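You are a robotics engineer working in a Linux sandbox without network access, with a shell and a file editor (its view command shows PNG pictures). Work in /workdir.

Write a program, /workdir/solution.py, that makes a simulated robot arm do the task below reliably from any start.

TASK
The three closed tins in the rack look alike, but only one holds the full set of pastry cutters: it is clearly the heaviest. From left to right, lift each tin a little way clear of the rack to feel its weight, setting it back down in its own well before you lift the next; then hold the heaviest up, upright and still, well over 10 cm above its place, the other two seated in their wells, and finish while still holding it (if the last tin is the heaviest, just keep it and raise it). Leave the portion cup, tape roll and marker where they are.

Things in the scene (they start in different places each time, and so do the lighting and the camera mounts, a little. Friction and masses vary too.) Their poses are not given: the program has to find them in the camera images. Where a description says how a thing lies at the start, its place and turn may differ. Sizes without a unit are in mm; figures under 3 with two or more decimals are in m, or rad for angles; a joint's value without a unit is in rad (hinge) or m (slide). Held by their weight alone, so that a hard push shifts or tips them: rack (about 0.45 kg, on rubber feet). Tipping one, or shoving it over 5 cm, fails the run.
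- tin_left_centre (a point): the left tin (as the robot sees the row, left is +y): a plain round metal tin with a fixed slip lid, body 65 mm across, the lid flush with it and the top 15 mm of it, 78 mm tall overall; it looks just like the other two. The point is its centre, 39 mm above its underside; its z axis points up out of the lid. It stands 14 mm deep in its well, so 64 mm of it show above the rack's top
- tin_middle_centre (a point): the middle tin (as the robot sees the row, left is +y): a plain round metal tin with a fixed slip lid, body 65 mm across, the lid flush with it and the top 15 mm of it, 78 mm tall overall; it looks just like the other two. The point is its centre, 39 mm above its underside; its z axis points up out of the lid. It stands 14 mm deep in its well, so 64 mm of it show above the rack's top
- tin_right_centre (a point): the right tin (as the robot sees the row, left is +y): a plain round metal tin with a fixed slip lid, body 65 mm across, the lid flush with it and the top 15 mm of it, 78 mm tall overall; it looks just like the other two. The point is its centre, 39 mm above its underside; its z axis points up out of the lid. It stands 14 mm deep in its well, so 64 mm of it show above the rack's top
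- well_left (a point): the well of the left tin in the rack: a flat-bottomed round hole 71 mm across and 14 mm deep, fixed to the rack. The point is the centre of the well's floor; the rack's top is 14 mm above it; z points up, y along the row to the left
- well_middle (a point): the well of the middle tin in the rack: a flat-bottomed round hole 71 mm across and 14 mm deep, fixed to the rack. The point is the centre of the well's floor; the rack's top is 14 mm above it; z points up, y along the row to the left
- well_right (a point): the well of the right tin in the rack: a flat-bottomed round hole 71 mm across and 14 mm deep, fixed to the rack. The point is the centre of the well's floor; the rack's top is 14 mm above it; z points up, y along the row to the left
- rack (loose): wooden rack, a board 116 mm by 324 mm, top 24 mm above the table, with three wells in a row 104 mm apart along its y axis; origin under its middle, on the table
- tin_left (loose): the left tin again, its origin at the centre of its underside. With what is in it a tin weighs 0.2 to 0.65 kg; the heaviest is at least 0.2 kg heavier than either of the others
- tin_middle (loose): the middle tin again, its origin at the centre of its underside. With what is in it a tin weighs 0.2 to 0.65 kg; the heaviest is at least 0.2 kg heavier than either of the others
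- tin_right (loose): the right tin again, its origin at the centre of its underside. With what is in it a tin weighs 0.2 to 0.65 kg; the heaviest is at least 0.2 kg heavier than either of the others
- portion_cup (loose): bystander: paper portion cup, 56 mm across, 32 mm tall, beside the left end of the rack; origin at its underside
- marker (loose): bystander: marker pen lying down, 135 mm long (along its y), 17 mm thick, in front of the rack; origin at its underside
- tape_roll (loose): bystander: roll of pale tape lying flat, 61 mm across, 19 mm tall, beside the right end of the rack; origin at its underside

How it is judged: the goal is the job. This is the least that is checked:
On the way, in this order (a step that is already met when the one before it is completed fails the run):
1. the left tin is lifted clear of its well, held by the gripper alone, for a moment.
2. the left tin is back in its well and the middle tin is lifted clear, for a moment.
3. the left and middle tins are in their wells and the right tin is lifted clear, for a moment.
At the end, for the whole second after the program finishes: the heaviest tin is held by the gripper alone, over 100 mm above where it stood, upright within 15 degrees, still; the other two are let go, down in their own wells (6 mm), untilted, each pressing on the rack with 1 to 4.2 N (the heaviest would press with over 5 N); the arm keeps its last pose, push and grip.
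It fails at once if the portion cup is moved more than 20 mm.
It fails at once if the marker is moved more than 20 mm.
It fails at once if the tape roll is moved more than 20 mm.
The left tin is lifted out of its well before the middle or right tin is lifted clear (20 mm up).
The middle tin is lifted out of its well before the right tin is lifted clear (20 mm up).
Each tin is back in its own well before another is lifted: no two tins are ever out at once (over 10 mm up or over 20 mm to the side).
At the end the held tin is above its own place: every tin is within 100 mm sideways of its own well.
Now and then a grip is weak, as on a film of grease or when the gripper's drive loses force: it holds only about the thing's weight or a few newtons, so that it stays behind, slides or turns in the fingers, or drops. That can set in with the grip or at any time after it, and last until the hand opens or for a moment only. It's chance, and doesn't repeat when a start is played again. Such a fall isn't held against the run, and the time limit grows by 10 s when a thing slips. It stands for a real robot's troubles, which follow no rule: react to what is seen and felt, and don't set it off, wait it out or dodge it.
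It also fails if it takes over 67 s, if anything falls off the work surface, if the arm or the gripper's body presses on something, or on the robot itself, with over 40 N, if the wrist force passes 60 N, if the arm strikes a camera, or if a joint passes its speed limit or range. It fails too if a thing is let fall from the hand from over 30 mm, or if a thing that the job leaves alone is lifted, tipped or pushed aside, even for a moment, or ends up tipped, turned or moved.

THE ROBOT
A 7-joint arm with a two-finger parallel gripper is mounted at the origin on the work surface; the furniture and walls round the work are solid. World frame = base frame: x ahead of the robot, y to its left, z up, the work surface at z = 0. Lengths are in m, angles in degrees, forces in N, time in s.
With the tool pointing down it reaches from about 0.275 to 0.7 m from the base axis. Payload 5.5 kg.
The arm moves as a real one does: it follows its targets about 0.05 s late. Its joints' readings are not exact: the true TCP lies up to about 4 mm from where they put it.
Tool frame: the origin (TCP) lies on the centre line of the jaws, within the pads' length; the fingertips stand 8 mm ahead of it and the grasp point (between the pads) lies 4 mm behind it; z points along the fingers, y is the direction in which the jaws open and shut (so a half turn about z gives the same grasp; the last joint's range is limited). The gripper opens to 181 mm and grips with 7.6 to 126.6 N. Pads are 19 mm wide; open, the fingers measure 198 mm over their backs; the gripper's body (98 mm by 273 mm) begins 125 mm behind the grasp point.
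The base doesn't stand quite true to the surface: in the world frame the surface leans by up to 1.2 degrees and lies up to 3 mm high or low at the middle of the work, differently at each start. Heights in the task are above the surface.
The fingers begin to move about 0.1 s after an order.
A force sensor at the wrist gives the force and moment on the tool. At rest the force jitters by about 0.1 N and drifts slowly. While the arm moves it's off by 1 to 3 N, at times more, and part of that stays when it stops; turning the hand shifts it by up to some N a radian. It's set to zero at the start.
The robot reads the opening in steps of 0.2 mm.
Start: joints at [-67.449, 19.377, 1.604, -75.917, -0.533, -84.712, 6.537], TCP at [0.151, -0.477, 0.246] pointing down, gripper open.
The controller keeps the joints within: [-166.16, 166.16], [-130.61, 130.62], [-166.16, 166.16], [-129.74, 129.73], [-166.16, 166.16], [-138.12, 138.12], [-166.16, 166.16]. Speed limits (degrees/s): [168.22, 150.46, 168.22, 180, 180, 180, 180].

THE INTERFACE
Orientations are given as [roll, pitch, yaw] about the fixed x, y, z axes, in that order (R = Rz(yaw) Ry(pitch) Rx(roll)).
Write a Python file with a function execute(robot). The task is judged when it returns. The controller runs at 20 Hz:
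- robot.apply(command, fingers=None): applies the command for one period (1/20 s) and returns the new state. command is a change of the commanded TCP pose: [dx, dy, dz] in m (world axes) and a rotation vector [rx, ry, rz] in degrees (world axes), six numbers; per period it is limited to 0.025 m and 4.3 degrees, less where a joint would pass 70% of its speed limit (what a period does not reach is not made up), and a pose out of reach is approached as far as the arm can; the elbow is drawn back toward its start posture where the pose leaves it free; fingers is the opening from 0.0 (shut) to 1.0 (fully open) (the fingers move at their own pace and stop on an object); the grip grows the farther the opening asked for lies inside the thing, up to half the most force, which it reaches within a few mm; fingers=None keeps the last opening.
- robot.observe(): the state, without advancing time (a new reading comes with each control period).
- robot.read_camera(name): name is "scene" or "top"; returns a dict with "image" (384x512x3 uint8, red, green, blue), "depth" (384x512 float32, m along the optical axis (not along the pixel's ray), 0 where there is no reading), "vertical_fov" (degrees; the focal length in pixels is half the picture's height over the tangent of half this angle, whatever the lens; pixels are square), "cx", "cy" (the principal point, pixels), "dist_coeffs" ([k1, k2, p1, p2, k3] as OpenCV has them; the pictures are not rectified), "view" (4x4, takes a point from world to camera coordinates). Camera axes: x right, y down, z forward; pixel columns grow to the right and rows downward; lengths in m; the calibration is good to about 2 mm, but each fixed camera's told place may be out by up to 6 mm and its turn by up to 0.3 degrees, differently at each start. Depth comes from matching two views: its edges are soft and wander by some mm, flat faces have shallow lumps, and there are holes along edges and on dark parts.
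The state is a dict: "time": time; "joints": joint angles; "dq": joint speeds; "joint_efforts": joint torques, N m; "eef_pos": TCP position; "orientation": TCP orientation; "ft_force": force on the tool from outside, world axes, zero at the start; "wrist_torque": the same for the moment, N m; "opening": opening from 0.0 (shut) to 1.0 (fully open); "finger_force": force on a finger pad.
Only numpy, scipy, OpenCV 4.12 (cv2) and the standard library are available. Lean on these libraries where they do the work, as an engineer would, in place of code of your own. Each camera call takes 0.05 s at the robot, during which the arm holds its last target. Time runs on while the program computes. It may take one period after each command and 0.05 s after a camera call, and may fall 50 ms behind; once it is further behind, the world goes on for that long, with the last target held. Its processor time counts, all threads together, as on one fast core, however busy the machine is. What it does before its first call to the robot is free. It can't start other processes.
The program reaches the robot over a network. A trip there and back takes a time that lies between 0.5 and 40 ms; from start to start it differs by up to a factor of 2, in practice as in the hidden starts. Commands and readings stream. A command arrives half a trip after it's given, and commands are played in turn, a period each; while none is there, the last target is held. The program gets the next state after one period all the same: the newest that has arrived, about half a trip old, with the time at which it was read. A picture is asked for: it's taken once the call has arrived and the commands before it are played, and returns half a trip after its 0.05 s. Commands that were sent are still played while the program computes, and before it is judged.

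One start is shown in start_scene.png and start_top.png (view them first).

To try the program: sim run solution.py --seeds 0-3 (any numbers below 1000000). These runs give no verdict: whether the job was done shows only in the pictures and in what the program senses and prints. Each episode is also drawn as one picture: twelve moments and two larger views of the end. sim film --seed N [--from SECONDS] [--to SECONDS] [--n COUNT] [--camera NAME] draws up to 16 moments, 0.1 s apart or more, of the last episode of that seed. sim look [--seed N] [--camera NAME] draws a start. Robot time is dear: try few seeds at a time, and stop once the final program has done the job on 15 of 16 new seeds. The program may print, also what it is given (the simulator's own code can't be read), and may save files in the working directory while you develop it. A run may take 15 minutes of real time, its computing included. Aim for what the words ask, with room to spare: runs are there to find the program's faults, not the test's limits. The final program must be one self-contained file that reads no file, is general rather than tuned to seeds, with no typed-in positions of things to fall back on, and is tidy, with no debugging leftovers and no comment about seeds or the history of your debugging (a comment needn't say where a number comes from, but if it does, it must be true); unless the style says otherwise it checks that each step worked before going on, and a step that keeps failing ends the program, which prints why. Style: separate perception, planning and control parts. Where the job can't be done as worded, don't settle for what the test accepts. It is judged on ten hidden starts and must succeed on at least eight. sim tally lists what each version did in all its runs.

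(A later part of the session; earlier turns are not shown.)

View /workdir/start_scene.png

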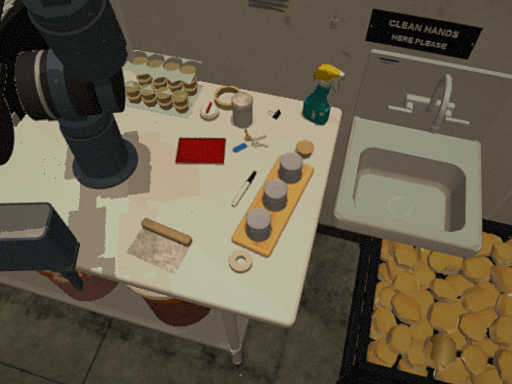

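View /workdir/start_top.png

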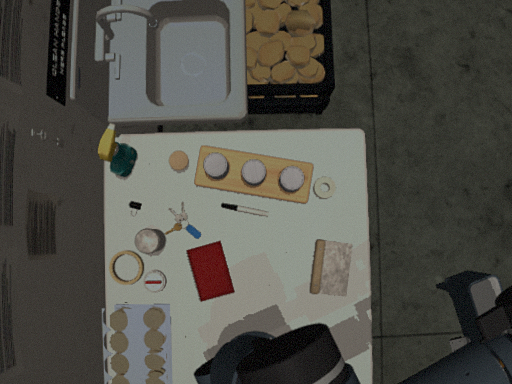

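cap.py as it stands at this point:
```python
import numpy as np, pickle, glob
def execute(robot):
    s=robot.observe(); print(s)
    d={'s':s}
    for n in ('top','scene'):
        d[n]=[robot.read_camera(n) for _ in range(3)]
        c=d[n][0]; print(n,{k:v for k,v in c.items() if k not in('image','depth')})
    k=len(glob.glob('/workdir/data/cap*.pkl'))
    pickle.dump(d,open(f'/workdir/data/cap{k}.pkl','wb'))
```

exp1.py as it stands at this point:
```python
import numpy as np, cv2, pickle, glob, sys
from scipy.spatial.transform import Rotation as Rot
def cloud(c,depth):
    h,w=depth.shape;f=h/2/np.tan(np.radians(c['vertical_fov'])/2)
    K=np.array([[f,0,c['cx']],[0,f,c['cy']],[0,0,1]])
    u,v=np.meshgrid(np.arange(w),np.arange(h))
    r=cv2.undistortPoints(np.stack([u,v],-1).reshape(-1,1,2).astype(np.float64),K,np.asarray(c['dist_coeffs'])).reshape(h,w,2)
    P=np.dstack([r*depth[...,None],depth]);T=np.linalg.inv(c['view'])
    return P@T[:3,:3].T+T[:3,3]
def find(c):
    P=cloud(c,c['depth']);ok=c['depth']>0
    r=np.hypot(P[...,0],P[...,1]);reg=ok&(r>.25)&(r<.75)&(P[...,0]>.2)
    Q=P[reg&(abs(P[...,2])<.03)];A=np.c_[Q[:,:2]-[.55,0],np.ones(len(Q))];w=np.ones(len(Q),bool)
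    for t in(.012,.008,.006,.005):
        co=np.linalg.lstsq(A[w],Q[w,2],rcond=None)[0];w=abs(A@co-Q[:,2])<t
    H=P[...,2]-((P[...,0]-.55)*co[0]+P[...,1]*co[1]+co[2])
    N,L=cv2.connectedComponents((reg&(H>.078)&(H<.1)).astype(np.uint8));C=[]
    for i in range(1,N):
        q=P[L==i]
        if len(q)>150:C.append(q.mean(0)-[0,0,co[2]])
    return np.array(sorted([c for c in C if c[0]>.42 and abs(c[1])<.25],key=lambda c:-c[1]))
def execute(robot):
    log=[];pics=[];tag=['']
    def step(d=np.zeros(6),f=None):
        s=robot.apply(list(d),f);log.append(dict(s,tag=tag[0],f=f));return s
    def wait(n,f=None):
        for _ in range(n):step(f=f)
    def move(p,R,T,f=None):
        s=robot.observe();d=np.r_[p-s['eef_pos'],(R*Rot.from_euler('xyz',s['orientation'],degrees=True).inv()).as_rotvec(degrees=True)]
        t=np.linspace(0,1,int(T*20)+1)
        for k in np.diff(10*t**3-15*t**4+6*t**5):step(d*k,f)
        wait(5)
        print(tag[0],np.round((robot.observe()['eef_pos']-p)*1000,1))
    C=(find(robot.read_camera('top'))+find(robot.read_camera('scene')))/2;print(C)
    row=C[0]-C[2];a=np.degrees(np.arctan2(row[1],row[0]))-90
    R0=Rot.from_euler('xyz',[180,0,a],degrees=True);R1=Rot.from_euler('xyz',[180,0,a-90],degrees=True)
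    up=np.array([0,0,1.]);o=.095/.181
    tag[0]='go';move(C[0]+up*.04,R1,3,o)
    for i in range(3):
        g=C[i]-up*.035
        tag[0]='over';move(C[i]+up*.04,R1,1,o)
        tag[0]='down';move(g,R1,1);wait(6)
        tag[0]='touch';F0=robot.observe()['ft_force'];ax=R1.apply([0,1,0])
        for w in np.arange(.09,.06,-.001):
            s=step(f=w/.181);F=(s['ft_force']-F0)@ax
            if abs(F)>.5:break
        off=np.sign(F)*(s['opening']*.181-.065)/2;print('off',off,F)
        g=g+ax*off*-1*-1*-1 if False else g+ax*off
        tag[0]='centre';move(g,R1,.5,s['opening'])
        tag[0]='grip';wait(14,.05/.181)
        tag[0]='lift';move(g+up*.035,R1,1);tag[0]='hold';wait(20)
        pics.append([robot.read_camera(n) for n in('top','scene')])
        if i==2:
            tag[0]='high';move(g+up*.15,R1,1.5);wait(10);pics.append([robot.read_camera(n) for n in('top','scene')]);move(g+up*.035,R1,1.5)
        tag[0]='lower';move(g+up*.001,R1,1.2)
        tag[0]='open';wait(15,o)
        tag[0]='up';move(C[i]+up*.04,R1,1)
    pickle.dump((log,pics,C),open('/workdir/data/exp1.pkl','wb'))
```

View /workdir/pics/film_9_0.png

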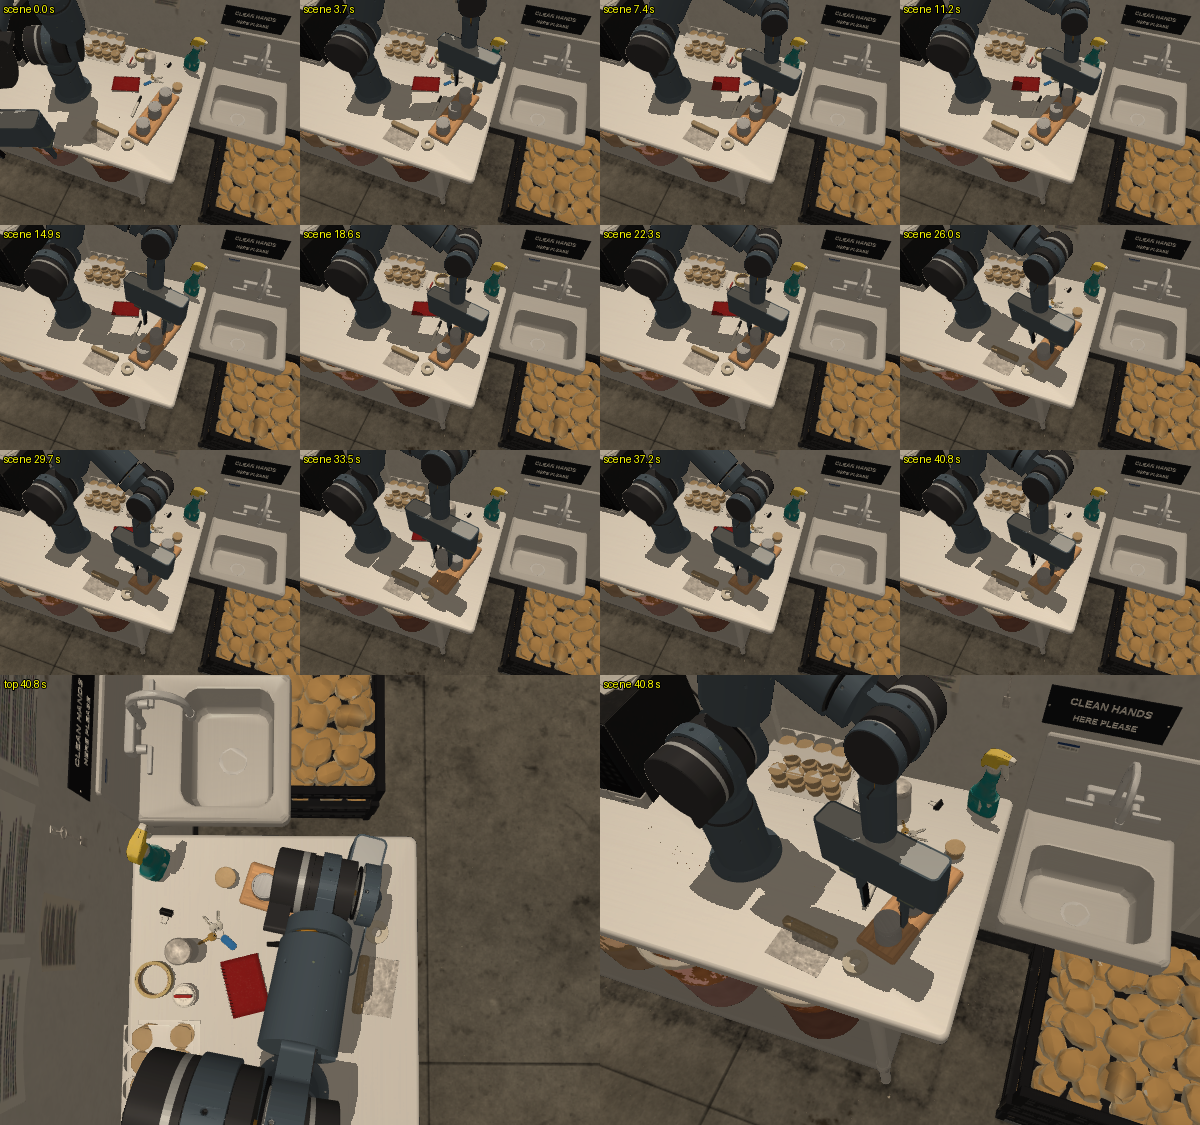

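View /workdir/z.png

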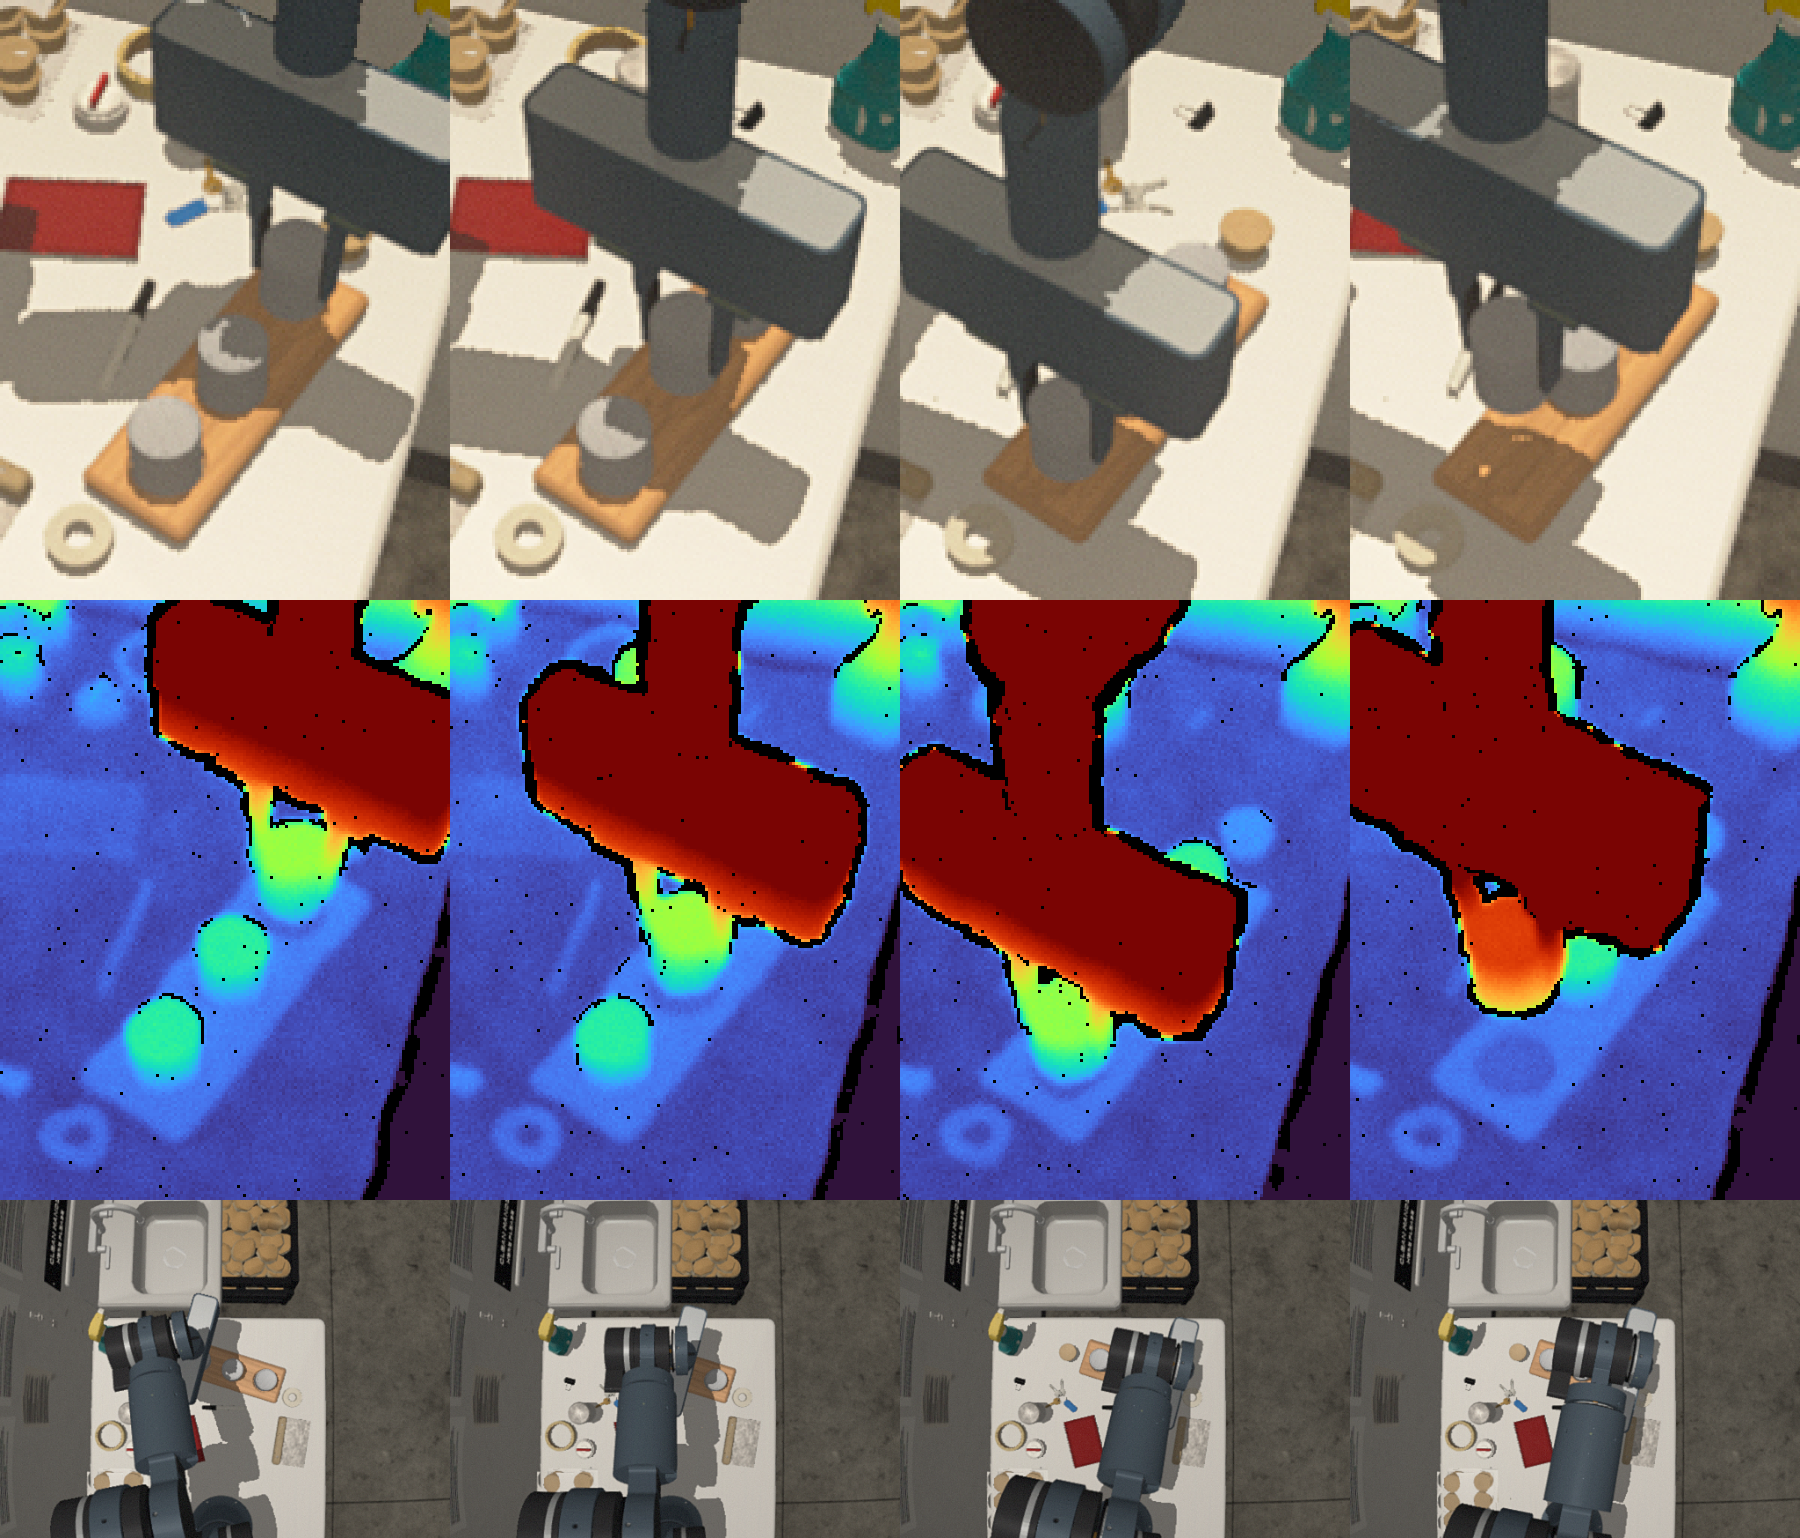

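```bash
cd /workdir; cat > solution.py <<'E'
"""Weigh three tins from left to right, then hold up the heaviest.

Perception finds the row of tins and follows a single tin with a cylinder fit.
Control offers smooth, guarded moves and force readings.
Planning strings them together, checks each step and recovers from slips.
Units are m, N and s; angles are in degrees unless stated.
"""
import itertools
from dataclasses import dataclass

import cv2
import numpy as np
from scipy.optimize import least_squares
from scipy.spatial.transform import Rotation

# The things.
TIN_RADIUS = 0.0325
TIN_HEIGHT = 0.078
LID_HEIGHT = 0.088          # lid of a seated tin above the table
WELL_DEPTH = 0.014
WELL_PITCH = 0.104
BYSTANDER_HEIGHT = 0.032
TABLE_OFFSET_MAX = 0.003
NAMES = ("left", "middle", "right")

# The robot.
PERIOD = 0.05
MAX_OPENING = 0.181
REACH = (0.25, 0.75)
FINGER_LENGTH = 0.129       # from the TCP back to the gripper's body
SENSOR_LEVER = 0.29         # from the TCP back to the force sensor

# The handling.
OPEN_WIDTH = 0.095
GRIP_WIDTH = 0.056
GRIP_DEPTH = 0.036          # TCP below the lid when gripping
PROBE_DEPTH = 0.016         # TCP below the lid when feeling along the row
HOVER = 0.030               # TCP above the lid when passing over
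WEIGH_LIFT = 0.035
SHOW_LIFT = 0.150
WEIGHT_RANGE = (1.2, 8.0)
CLEAR_MARGIN = 1.0          # lead in weight that settles which tin is heaviest
ATTEMPTS = 4


class TaskError(Exception):
    """A step that cannot be completed."""


def unit(vector):
    return vector / np.linalg.norm(vector)


def angle_between(a, b):
    return np.degrees(np.arccos(np.clip(a @ b, -1.0, 1.0)))


def flatten(vector, normal):
    """The part of a vector that is square to a unit normal."""
    return vector - (vector @ normal) * normal


@dataclass
class TinPose:
    lid: np.ndarray         # centre of the lid
    axis: np.ndarray        # unit vector out of the lid

    @property
    def base(self):
        return self.lid - TIN_HEIGHT * self.axis

    def agrees(self, other, height=0.006, side=0.008, tilt=7.0):
        gap = self.lid - other.lid
        return (abs(gap @ other.axis) < height
                and np.linalg.norm(flatten(gap, other.axis)) < side
                and angle_between(self.axis, other.axis) < tilt)


# ---------------------------------------------------------------- perception

class Camera:
    """A fixed depth camera that gives points in the world frame."""

    def __init__(self, robot, name):
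        self.robot, self.name = robot, name
        self.rays = self.origin = None

    def _calibrate(self, frame):
        rows, cols = frame["depth"].shape
        focal = rows / 2 / np.tan(np.radians(frame["vertical_fov"]) / 2)
        matrix = np.array([[focal, 0, frame["cx"]], [0, focal, frame["cy"]], [0, 0, 1]])
        pixels = np.dstack(np.meshgrid(np.arange(cols), np.arange(rows))).astype(float)
        rays = cv2.undistortPoints(pixels.reshape(-1, 1, 2), matrix,
                                   np.asarray(frame["dist_coeffs"], float))
        rays = np.dstack([rays.reshape(rows, cols, 2), np.ones((rows, cols))])
        to_world = np.linalg.inv(frame["view"])
        self.rays = np.einsum("ij,rcj->rci", to_world[:3, :3], rays)
        self.origin = to_world[:3, 3]

    def cloud(self, count=2):
        """An image of points, averaged over some frames, and where it is valid."""
        frames = [self.robot.read_camera(self.name) for _ in range(count)]
        if self.rays is None:
            self._calibrate(frames[0])
        depths = np.array([frame["depth"] for frame in frames])
        readings = (depths > 0).sum(axis=0)
        depth = depths.sum(axis=0) / np.maximum(readings, 1)
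        return self.origin + self.rays * depth[..., None], readings > 0


def blobs(points, mask, least):
    """The points of each connected region of a mask with enough pixels."""
    count, labels, stats, _ = cv2.connectedComponentsWithStats(mask.astype(np.uint8))
    return [points[labels == k] for k in range(1, count) if stats[k, cv2.CC_STAT_AREA] >= least]


def fit_table(points):
    """Upward normal and offset of the table plane, normal . p = offset."""
    points = points[np.abs(points[:, 2]) < 0.03][::4]
    if len(points) < 500:
        raise TaskError("the table is not in view")
    design = np.column_stack([points[:, :2], np.ones(len(points))])
    inliers = np.ones(len(points), bool)
    for tolerance in (0.012, 0.008, 0.005, 0.004, 0.004):
        plane = np.linalg.lstsq(design[inliers], points[inliers, 2], rcond=None)[0]
        inliers = np.abs(design @ plane - points[:, 2]) < tolerance
    normal = unit(np.array([-plane[0], -plane[1], 1.0]))
    return normal, plane[2] * normal[2]


def fit_tin(points, guess):
    """Fit the tin's cylinder to points; gives its pose and how many points it explains."""
    def pose(x):
        return TinPose(x[:3], Rotation.from_rotvec([x[3], x[4], 0.0]).apply(guess.axis))

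    def distances(x):
        tin = pose(x)
        relative = points - tin.lid
        along = relative @ tin.axis
        radial = np.linalg.norm(relative - np.outer(along, tin.axis), axis=1) - TIN_RADIUS
        axial = np.abs(along + TIN_HEIGHT / 2) - TIN_HEIGHT / 2
        outside = np.hypot(np.maximum(radial, 0), np.maximum(axial, 0))
        return outside + np.minimum(np.maximum(radial, axial), 0)

    fit = least_squares(distances, np.r_[guess.lid, 0.0, 0.0], loss="cauchy", f_scale=0.003,
                        x_scale=[1, 1, 1, 30, 30], max_nfev=25)
    return pose(fit.x), int(np.sum(np.abs(fit.fun) < 0.005))


def find_row(camera):
    """The three lids, left to right, with the table's normal and offset, as one camera sees them."""
    points, valid = camera.cloud(3)
    radius = np.hypot(points[..., 0], points[..., 1])
    valid &= (radius > REACH[0]) & (radius < REACH[1]) & (points[..., 0] > 0)
    normal, offset = fit_table(points[valid])
    height = points @ normal - offset
    tops = blobs(points, valid & (np.abs(height - LID_HEIGHT) < 0.008), 120)

    def misfit(centres):
        left, middle, right = centres
        return (np.linalg.norm(middle - (left + right) / 2)
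                + abs(np.linalg.norm(left - right) - 2 * WELL_PITCH))

    centres = sorted((top.mean(axis=0) for top in tops), key=lambda centre: -centre[1])
    row = min(itertools.combinations(centres, 3), key=misfit, default=None)
    if row is None or misfit(row) > 0.025:
        raise TaskError(f"no row of three tins in the {camera.name} camera")
    tall = points[valid & (height > BYSTANDER_HEIGHT + 0.008)]
    lids = []
    for centre in row:
        near = tall[np.linalg.norm(tall[:, :2] - centre[:2], axis=1) < TIN_RADIUS + 0.012]
        lids.append(fit_tin(near, TinPose(centre, normal))[0].lid)
    return np.array(lids), normal, offset


class Rack:
    """Where each tin's lid belongs, in the arm's coordinates, and where a tin is now."""

    def __init__(self, robot):
        self.camera = Camera(robot, "scene")
        self.scene_lids, scene_normal, _ = find_row(self.camera)
        top_lids, top_normal, _ = find_row(Camera(robot, "top"))
        lids = (self.scene_lids + top_lids) / 2
        self.up = unit(scene_normal + top_normal)
        self.along = unit(flatten(lids[0] - lids[2], self.up))
        self.across = np.cross(self.up, self.along)
        centre = lids.mean(axis=0)
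        centre[2] = LID_HEIGHT + np.clip(centre[2] - LID_HEIGHT, -TABLE_OFFSET_MAX, TABLE_OFFSET_MAX)
        self.lids = centre + np.outer([1, 0, -1], self.along * WELL_PITCH)

    def seat(self, index, lift=0.0):
        """The pose of a tin in its well, or straight above it."""
        return TinPose(self.lids[index] + lift * self.up, self.up)

    def locate(self, index, arm):
        """The present pose of one tin, in or out of the hand; None if it is not seen upright enough."""
        points, valid = self.camera.cloud()
        points += self.lids[index] - self.scene_lids[index]
        near = valid & (np.linalg.norm(points[..., :2] - self.lids[index, :2], axis=2) < 0.12)
        keep = self._could_be_tin(points[near], index, arm)
        near[near] = keep
        candidates = blobs(points, near, 120)
        if not candidates:
            return None
        body = max(candidates, key=len)
        height = body @ self.up
        lid = body[height > np.percentile(height, 90) - 0.012].mean(axis=0)
        tilts = [np.zeros(3), self.along, -self.along, self.across, -self.across]
        best, explained = None, 0
        for tilt in tilts:
            pose, count = fit_tin(body, TinPose(lid, unit(self.up + 0.35 * tilt)))
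            if count > explained:
                best, explained = pose, count
            if explained > 0.85 * len(body):
                break
        if explained < 0.6 * len(body) or angle_between(best.axis, self.up) > 40:
            return None
        return best

    def _could_be_tin(self, points, index, arm):
        """Rules out the table, the rack, low things, the other tins and the hand."""
        height = (points - self.lids[index]) @ self.up + LID_HEIGHT
        keep = height > BYSTANDER_HEIGHT + 0.008
        for other in set(range(3)) - {index}:
            distance = np.linalg.norm(points[:, :2] - self.lids[other, :2], axis=1)
            keep &= (distance > TIN_RADIUS + 0.012) | (height > LID_HEIGHT + 0.012)
        x, y, z = arm.rotation.inv().apply(points - arm.position).T
        fingers = (np.abs(x) < 0.02) & (np.abs(y) > arm.opening / 2 - 0.008) & (z < 0.016)
        return keep & ~fingers & (z > 0.03 - FINGER_LENGTH)


# ------------------------------------------------------------------- control

def tool_rotation(up, jaw_axis):
    """The orientation that points the fingers against `up` and shuts the jaws along `jaw_axis`."""
    y = unit(flatten(jaw_axis, up))
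    return Rotation.from_matrix(np.column_stack([np.cross(y, -up), y, -up]))


class Arm:
    """Keeps track of the commanded pose and moves it smoothly."""

    def __init__(self, robot):
        self.robot = robot
        self.state = robot.observe()
        self.target, self.target_rotation = self.position, self.rotation

    @property
    def position(self):
        return np.array(self.state["eef_pos"])

    @property
    def rotation(self):
        return Rotation.from_euler("xyz", self.state["orientation"], degrees=True)

    @property
    def force(self):
        return np.array(self.state["ft_force"])

    @property
    def wrench(self):
        return np.r_[self.state["ft_force"], self.state["wrist_torque"]]

    @property
    def opening(self):
        return self.state["opening"] * MAX_OPENING

    @property
    def pad_force(self):
        return self.state["finger_force"]

    def step(self, shift=(0, 0, 0), turn=(0, 0, 0), width=None):
        fingers = None if width is None else width / MAX_OPENING
        self.state = self.robot.apply(np.r_[shift, turn].tolist(), fingers)
        self.target = self.target + shift
        self.target_rotation = Rotation.from_rotvec(turn, degrees=True) * self.target_rotation

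    def hold(self, seconds, width=None):
        """Stay put; gives the median wrench over that time."""
        samples = []
        for _ in range(round(seconds / PERIOD)):
            self.step(width=width)
            samples.append(self.wrench)
        return np.median(samples, axis=0)

    def move(self, position, rotation=None, speed=0.15, width=None, stop=None, steady=False):
        """Move in a line at a mean speed, easing in and out unless `steady`.

        Gives False if `stop()` ended the move, and the arm then stays where it is.
        """
        shift = position - self.target
        turn = np.zeros(3)
        if rotation is not None:
            turn = (rotation * self.target_rotation.inv()).as_rotvec(degrees=True)
        seconds = max(np.linalg.norm(shift) / speed, np.linalg.norm(turn) / 50, 0.3)
        progress = np.linspace(0, 1, int(np.ceil(seconds / PERIOD)) + 1)
        if not steady:
            progress = (1 - np.cos(np.pi * progress)) / 2
        for share in np.diff(progress):
            self.step(shift * share, turn * share, width)
            if stop is not None and stop():
                self.step(self.position - self.target)
                return False
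        return True

    def travel(self, position, rotation=None, speed=0.15, width=None):
        """A move through free space that makes up for anything the controller cut short."""
        for _ in range(ATTEMPTS):
            self.move(position, rotation, speed, width)
            self.hold(0.2)
            turn_left = np.degrees((self.target_rotation * self.rotation.inv()).magnitude())
            if np.linalg.norm(self.position - position) < 0.004 and turn_left < 1.5:
                return
            self.hold(0.2)
            rotation = self.target_rotation
            self.target, self.target_rotation = self.position, self.rotation
        raise TaskError(f"the arm cannot reach {np.round(position, 3)}")

    def approach(self, position, speed):
        """Move with an empty hand; gives False if it ran into something."""
        before = self.force
        return self.move(position, speed=speed, stop=lambda: (
            self.pad_force > 0.5 or np.linalg.norm(self.force - before) > 8.0))

    def set_fingers(self, width):
        """Open or close to a width, waiting until the fingers are there or stand still."""
        self.hold(0.2, width)
        for _ in range(20):
            before = self.opening
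            self.step(width=width)
            if abs(self.opening - width) < 0.003 or abs(self.opening - before) < 0.0003:
                return

    def feel_tin(self):
        """Close slowly until a pad meets the tin, then let go again.

        Gives the point between the jaws where the tin's axis lies, or None if nothing is there.
        """
        jaw_axis = self.rotation.apply([0, 1, 0])
        forces = []
        for width in np.arange(self.opening, GRIP_WIDTH - 0.005, -0.0012):
            forces.append(self.force)
            self.step(width=width)
            if self.pad_force > 0.1:
                break
        else:
            return None
        position, opening = self.position, self.opening
        rest = np.median(forces[-8:], axis=0)
        push = (self.force - rest) @ jaw_axis
        for _ in range(3):
            self.step(width=opening + 0.008)
            push += (self.force - rest) @ jaw_axis
        return position + np.sign(push) * max(opening / 2 - TIN_RADIUS, 0.0) * jaw_axis

    def has_tin(self):
        return abs(self.opening - 2 * TIN_RADIUS) < 0.005


# ------------------------------------------------------------------ planning

class Job:
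    def __init__(self, robot):
        self.arm = Arm(robot)
        self.rack = Rack(robot)
        self.empty_wrench = None    # the sensor's reading just before the grip
        self.in_hand = None         # the held tin's pose in the tool frame

    def report(self, text):
        print(f"{self.arm.state['time']:5.1f} s  {text}")

    def run(self):
        self.register_row()
        weights = []
        for index in range(3):
            if index:
                self.put_back(index - 1)
            weights.append(self.weigh(index))
        held = self.take_heaviest(weights, held=2)
        self.show(held, weights[held])

    # The steps of the task.

    def register_row(self):
        """Correct the cameras' error along the row by feeling the middle tin."""
        arm, rack = self.arm, self.rack
        lid = rack.lids[1].copy()
        rotation = tool_rotation(rack.up, -rack.along)
        for shift in (0.0, 0.008, -0.008):
            place = lid + shift * rack.along
            arm.travel(place + HOVER * rack.up, rotation, speed=0.27, width=OPEN_WIDTH)
            felt = arm.feel_tin() if arm.approach(place - PROBE_DEPTH * rack.up, 0.04) else None
            if felt is not None:
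                rack.lids += ((felt - lid) @ rack.along) * rack.along
                arm.move(flatten(felt - lid, rack.up) + lid - PROBE_DEPTH * rack.up, width=OPEN_WIDTH)
            self.rise_clear()
            if felt is not None:
                return
        raise TaskError("the middle tin cannot be felt where it was seen")

    def weigh(self, index):
        """Lift a tin clear of the rack and give its weight; it stays in the hand."""
        for _ in range(ATTEMPTS):
            if self.grasp(index, self.rack.seat(index), seated=True):
                weight = self.lift(index, WEIGH_LIFT)
                if weight is not None:
                    self.report(f"the {NAMES[index]} tin weighs {weight:.2f} N")
                    return weight
            self.put_back(index)
        raise TaskError(f"the {NAMES[index]} tin cannot be lifted")

    def take_heaviest(self, weights, held):
        """Get the heaviest tin into the hand, weighing again while the lead is in doubt."""
        for _ in range(ATTEMPTS + 1):
            _, second, first = np.argsort(weights)
            if held == first and weights[first] - weights[second] > CLEAR_MARGIN:
                return held
            self.put_back(held)
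            held = second if held == first else first
            weights[held] = self.weigh(held)
        raise TaskError(f"no tin is clearly the heaviest: {np.round(weights, 2)} N")

    def show(self, index, weight):
        """Raise the held tin high above its well and make sure that it stays there."""
        for _ in range(ATTEMPTS):
            felt = self.lift(index, SHOW_LIFT)
            if felt is not None and abs(felt - weight) < 1.5:
                self.report(f"holding up the {NAMES[index]} tin, the heaviest")
                return
            self.put_back(index)
            weight = self.weigh(index)
        raise TaskError(f"the {NAMES[index]} tin cannot be held up")

    def put_back(self, index):
        """End with the hand open and the tin seen to be seated in its well."""
        for _ in range(ATTEMPTS):
            if self.arm.has_tin():
                self.lower(index)
            self.arm.set_fingers(OPEN_WIDTH)
            tin = self.find_loose(index)
            if tin.agrees(self.rack.seat(index)):
                return
            self.report(f"the {NAMES[index]} tin is not seated, picking it up again")
            if self.grasp(index, tin, seated=False):
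                self.arm.move(self.arm.target + (WELL_DEPTH + 0.008) * self.rack.up, speed=0.04)
        raise TaskError(f"the {NAMES[index]} tin cannot be seated in its well")

    # Handling one tin.

    def rise_clear(self):
        """Raise the open hand straight up above the lids."""
        height = (self.arm.target - self.rack.lids[1]) @ self.rack.up
        if height < HOVER:
            self.arm.move(self.arm.target + (HOVER - height) * self.rack.up, speed=0.1)

    def find_loose(self, index):
        """Locate a tin that is not held, with a second, freer look if it seems out of place."""
        tin = self.rack.locate(index, self.arm)
        if tin is not None and tin.agrees(self.rack.seat(index)):
            return tin
        self.rise_clear()
        self.arm.move(self.rack.lids[index] + 0.08 * self.rack.up, width=OPEN_WIDTH)
        for _ in range(ATTEMPTS):
            self.arm.hold(0.2)
            previous, tin = tin, self.rack.locate(index, self.arm)
            if tin is not None and previous is not None and tin.agrees(previous):
                return tin
        raise TaskError(f"the {NAMES[index]} tin has fallen over or is out of sight")

    def reach_around(self, tin):
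        """Bring the open jaws to either side of a tin; gives False if they hit something."""
        arm, rack = self.arm, self.rack
        rotation = tool_rotation(tin.axis, rack.across)
        goal = tin.lid - GRIP_DEPTH * tin.axis
        turn = np.degrees((rotation * arm.target_rotation.inv()).magnitude())
        # With the jaws across the row, the fingers pass on either side of the seated tins.
        if turn > 3 or abs((goal - arm.target) @ rack.across) > 0.006:
            self.rise_clear()
            arm.travel(tin.lid + HOVER * tin.axis, rotation, width=OPEN_WIDTH)
            return arm.approach(goal, speed=0.06)
        return arm.approach(goal, speed=0.12)

    def grasp(self, index, tin, seated):
        """Centre the jaws on a tin by feel, so as not to drag the rack, and grip it."""
        arm, rack = self.arm, self.rack
        felt = arm.feel_tin() if self.reach_around(tin) else None
        if felt is None:
            self.report(f"missed the {NAMES[index]} tin")
            arm.set_fingers(OPEN_WIDTH)
            self.rise_clear()
            return False
        jaw_axis = arm.target_rotation.apply([0, 1, 0])
        correction = ((felt - arm.target) @ jaw_axis) * jaw_axis
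        if seated:
            # The tins that come after this one share the cameras' error.
            rack.lids[index:] += correction
        arm.move(arm.target + correction, speed=0.02, width=2 * TIN_RADIUS + 0.008)
        self.empty_wrench = arm.hold(0.3)
        arm.hold(0.15, 2 * TIN_RADIUS + 0.002)
        arm.hold(0.35, GRIP_WIDTH)
        self.in_hand = TinPose(np.array([0, 0, -GRIP_DEPTH]), np.array([0, 0, -1.0]))
        if not arm.has_tin():
            self.report(f"no hold on the {NAMES[index]} tin")
            arm.set_fingers(OPEN_WIDTH)
            return False
        return True

    def held_pose(self):
        """Where the held tin is if it has not moved in the fingers."""
        rotation = self.arm.rotation
        return TinPose(self.arm.position + rotation.apply(self.in_hand.lid),
                       rotation.apply(self.in_hand.axis))

    def check_hold(self, index):
        """Look at the held tin; if it has moved in the fingers, note how it sits now and give False."""
        if not self.arm.has_tin():
            return False
        tin = self.rack.locate(index, self.arm)
        if tin is None:
            return False
        expected = self.held_pose()
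        if tin.agrees(expected):
            return True
        if tin.agrees(expected, height=np.inf):
            # A plain slide leaves the sideways place as it was felt.
            tin = TinPose(tin.lid - flatten(tin.lid - expected.lid, expected.axis), expected.axis)
        to_tool = self.arm.rotation.inv()
        self.in_hand = TinPose(to_tool.apply(tin.lid - self.arm.position), to_tool.apply(tin.axis))
        return False

    def carry(self, index, lift, speed, **options):
        """Move the hand so that the held tin stands upright at a height above its seat."""
        arm = self.arm
        seat = self.rack.seat(index, lift)
        righting = Rotation.align_vectors([seat.axis], [arm.target_rotation.apply(self.in_hand.axis)])[0]
        rotation = righting * arm.target_rotation
        return arm.move(seat.lid - rotation.apply(self.in_hand.lid), rotation, speed, **options)

    def held_height(self, index):
        """How far the held tin's underside is above the floor of its well."""
        return (self.held_pose().base - self.rack.seat(index).base) @ self.rack.up

    def lift(self, index, height):
        """Raise the held tin and give its weight there, or None if it slipped."""
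        arm = self.arm
        speed = 0.035 if height <= WEIGH_LIFT else 0.08
        if self.carry(index, height, speed, stop=lambda: not arm.has_tin()):
            arm.hold(0.25)
            weight = (self.empty_wrench - arm.hold(0.5))[2]
            in_place = self.check_hold(index)
            still_there = abs((self.empty_wrench - arm.hold(0.15))[2] - weight) < 1.0
            firm = arm.has_tin() and arm.pad_force > 20.0
            if in_place and still_there and firm and WEIGHT_RANGE[0] < weight < WEIGHT_RANGE[1]:
                return weight
        self.report(f"the {NAMES[index]} tin is not held properly")
        return None

    def lower(self, index):
        """Lower the held tin until its well bears it, stepping off the rim if it lands there."""
        arm, rack = self.arm, self.rack

        def landed():
            return arm.force[2] - self.empty_wrench[2] > 1.5 or not arm.has_tin()

        if self.held_height(index) > WEIGH_LIFT + 0.005:
            self.carry(index, WEIGH_LIFT, 0.07, stop=landed)
            self.check_hold(index)
        for _ in range(ATTEMPTS + 2):
            if not arm.has_tin():
                return
            height = self.held_height(index)
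            if self.held_pose().agrees(rack.seat(index)) and height < 0.004:
                return
            if not self.held_pose().agrees(rack.seat(index), np.inf, 0.004, 3.0):
                clear = max(height, WELL_DEPTH + 0.01)
                arm.move(arm.target + (clear - height) * rack.up, speed=0.04)
                self.carry(index, clear, 0.03)
                arm.hold(0.2)
            self.carry(index, -0.003, 0.018, stop=landed, steady=True)
            contact = arm.wrench - self.empty_wrench
            if self.held_height(index) < 0.004:
                return
            if self.check_hold(index):
                self.step_off_rim(index, contact)

    def step_off_rim(self, index, contact):
        """Shift the well's place away from the side on which the tin's edge is borne."""
        arm, rack = self.arm, self.rack
        force, moment = contact[:3], contact[3:]
        sensor = arm.position - arm.rotation.apply([0, 0, SENSOR_LEVER])
        moment = moment - np.cross(self.held_pose().base - sensor, force)
        away = unit(np.cross(moment, rack.up))
        self.report(f"the {NAMES[index]} tin met the rim")
        rack.lids[index] += 0.003 * away
        rack.scene_lids[index] += 0.003 * away
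        self.carry(index, self.held_height(index) + 0.004, 0.02)
        arm.hold(0.2)


def execute(robot):
    try:
        Job(robot).run()
    except TaskError as error:
        print(f"Stopped: {error}")
E
cat > t1.py <<'E'
import pickle,numpy as np,time,solution as S
from scipy.spatial.transform import Rotation as R
np.set_printoptions(precision=1,suppress=True,linewidth=200)
class Rb:
    def __init__(s,d):s.d=d;s.k=0
    def read_camera(s,n):s.k+=1;return s.d[n][s.k%len(s.d[n])]
class A: position=np.array([.15,-.47,.3]);rotation=R.from_euler('x',180,degrees=True);opening=.1
for k in range(7,-1,-1):
    d=pickle.load(open(f'data/cap{k}.pkl','rb'));rb=Rb(d);t=time.process_time();r=S.Rack(rb);t=time.process_time()-t
    tl=S.find_row(S.Camera(rb,'top'))[0]
    print(k,round(t,2),(r.scene_lids-r.lids).ravel()*1e3,(tl-r.lids).ravel()*1e3)
    for i in range(3):
        t=time.process_time();p=r.locate(i,A);print('   ',(p.lid-r.lids[i])*1e3,round(S.angle_between(p.axis,r.up),1),round(time.process_time()-t,3),end='')
    print()
log,pics,C=pickle.load(open('data/exp1.pkl','rb'))
for (t,c),i,tt in zip(pics,(0,1,2,2),(10,20.58,31.57,33.85)):
    s=min(log,key=lambda s:abs(s['time']-tt));rb.d={'scene':[c]}
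    A.position=s['eef_pos'];A.rotation=R.from_euler('xyz',s['orientation'],degrees=True);A.opening=.064
    p=r.locate(i,A);print((p.lid-r.lids[i])*1e3,(p.lid-A.position)*1e3,S.angle_between(p.axis,r.up))
E
python t1.py
```

```text
7 0.86 [-2.4  2.9 -0.1 -2.5  0.7 -1.1 -4.2  1.5 -0.8] [ 1.2 -0.1  0.7  5.8 -0.4 -0.2  2.2 -4.6  1.5]
    [-0.5 -0.  -0.1] 1.4 0.03    [-0.6 -0.3 -0.4] 1.9 0.028    [0.3 0.  0.1] 1.7 0.028
6 1.32 [ 0.   1.2 -0.9  0.7  2.3 -1.6 -3.1  2.3 -0.2] [-1.8  0.2  3.7  3.2 -1.2  3.4  1.  -4.7  4.8]
    [ 0.3 -0.1  0.1] 4.4 0.052    [-0.2 -0.2  0.2] 3.9 0.03    [-0.2 -0.2 -0.3] 1.2 0.059
5 0.17 [ 0.6 -1.4 -1.4 -1.7 -1.5 -1.7  0.1  1.1 -0.5] [-0.9  2.7 -7.4  2.4  0.3 -7.3 -0.5 -1.2 -9.1]
    [0.2 0.4 0.5] 2.9 0.031    [-0.1  0.5  0.4] 0.6 0.029    [ 0.3 -0.1 -0.3] 3.5 0.031
4 0.31 [-2.3 -2.3  0.8 -2.1 -1.2  4.2 -1.7 -2.2  2.3] [ 2.   4.8 -1.8  3.2 -0.8 -3.8  0.8  1.7 -1.6]
    [-0.5 -0.1  0.3] 4.3 0.034    [-0.7  0.3  0.6] 1.5 0.033    [ 0.1 -0.1 -0.2] 3.3 0.033
3 0.22 [ 2.  -1.7 -5.   2.9 -4.3 -5.3  0.9 -2.2 -4.3] [-2.4  3.  -1.5 -1.6 -1.1 -3.3 -1.9  6.2 -3. ]
    [ 0.5  0.4 -0.6] 3.9 0.026    [-0.6 -0.1  0.1] 0.5 0.024    [-0.1 -0.1 -0.1] 2.2 0.025
2 0.34 [-5.5  3.9 -3.5 -7.3  4.  -3.1 -4.8  3.9 -5.1] [ 5.7  0.7  3.3  7.9 -8.3  3.3  4.  -4.2  5.1]
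    [ 0.   0.5 -0.1] 5.0 0.043    [-0.5 -0.2 -0.4] 3.4 0.038    [-0.1  0.6  0.1] 2.5 0.038
1 0.21 [-2.4  2.6 -5.5  1.2  3.2 -2.7 -2.5  0.9 -3.7] [ 0.5 -1.8  4.6  2.6 -3.6  4.4  0.6 -1.3  2.9]
    [0.6 0.5 0.1] 3.6 0.035    [-0.7  0.5 -0.1] 2.9 0.034    [-0.1  0.5 -0.1] 1.6 0.034
0 0.38 [-2.3 -0.6  9.2 -6.4  1.2  8.9 -4.8 -0.6  8.9] [ 3.9  2.1  2.8  4.4  0.7  0.5  5.2 -2.8  2.7]
    [ 0.3  0.2 -0. ] 2.3 0.034    [ 0.9  0.6 -0. ] 2.9 0.036    [ 0.1  0.7 -0.3] 1.8 0.036
[ 8.2 -5.1 34.2] [-5.1  2.  39. ] 1.8819496159080054
[17.1 -2.6 38.2] [ 6.1  0.3 43.2] 1.5896812657191186
[ 8.8 -2.9 35.1] [ 1.9  1.2 40. ] 1.2239873773478593
[  5.8  -5.  147.8] [-0.  -1.  38.2] 2.9292069096511044
```

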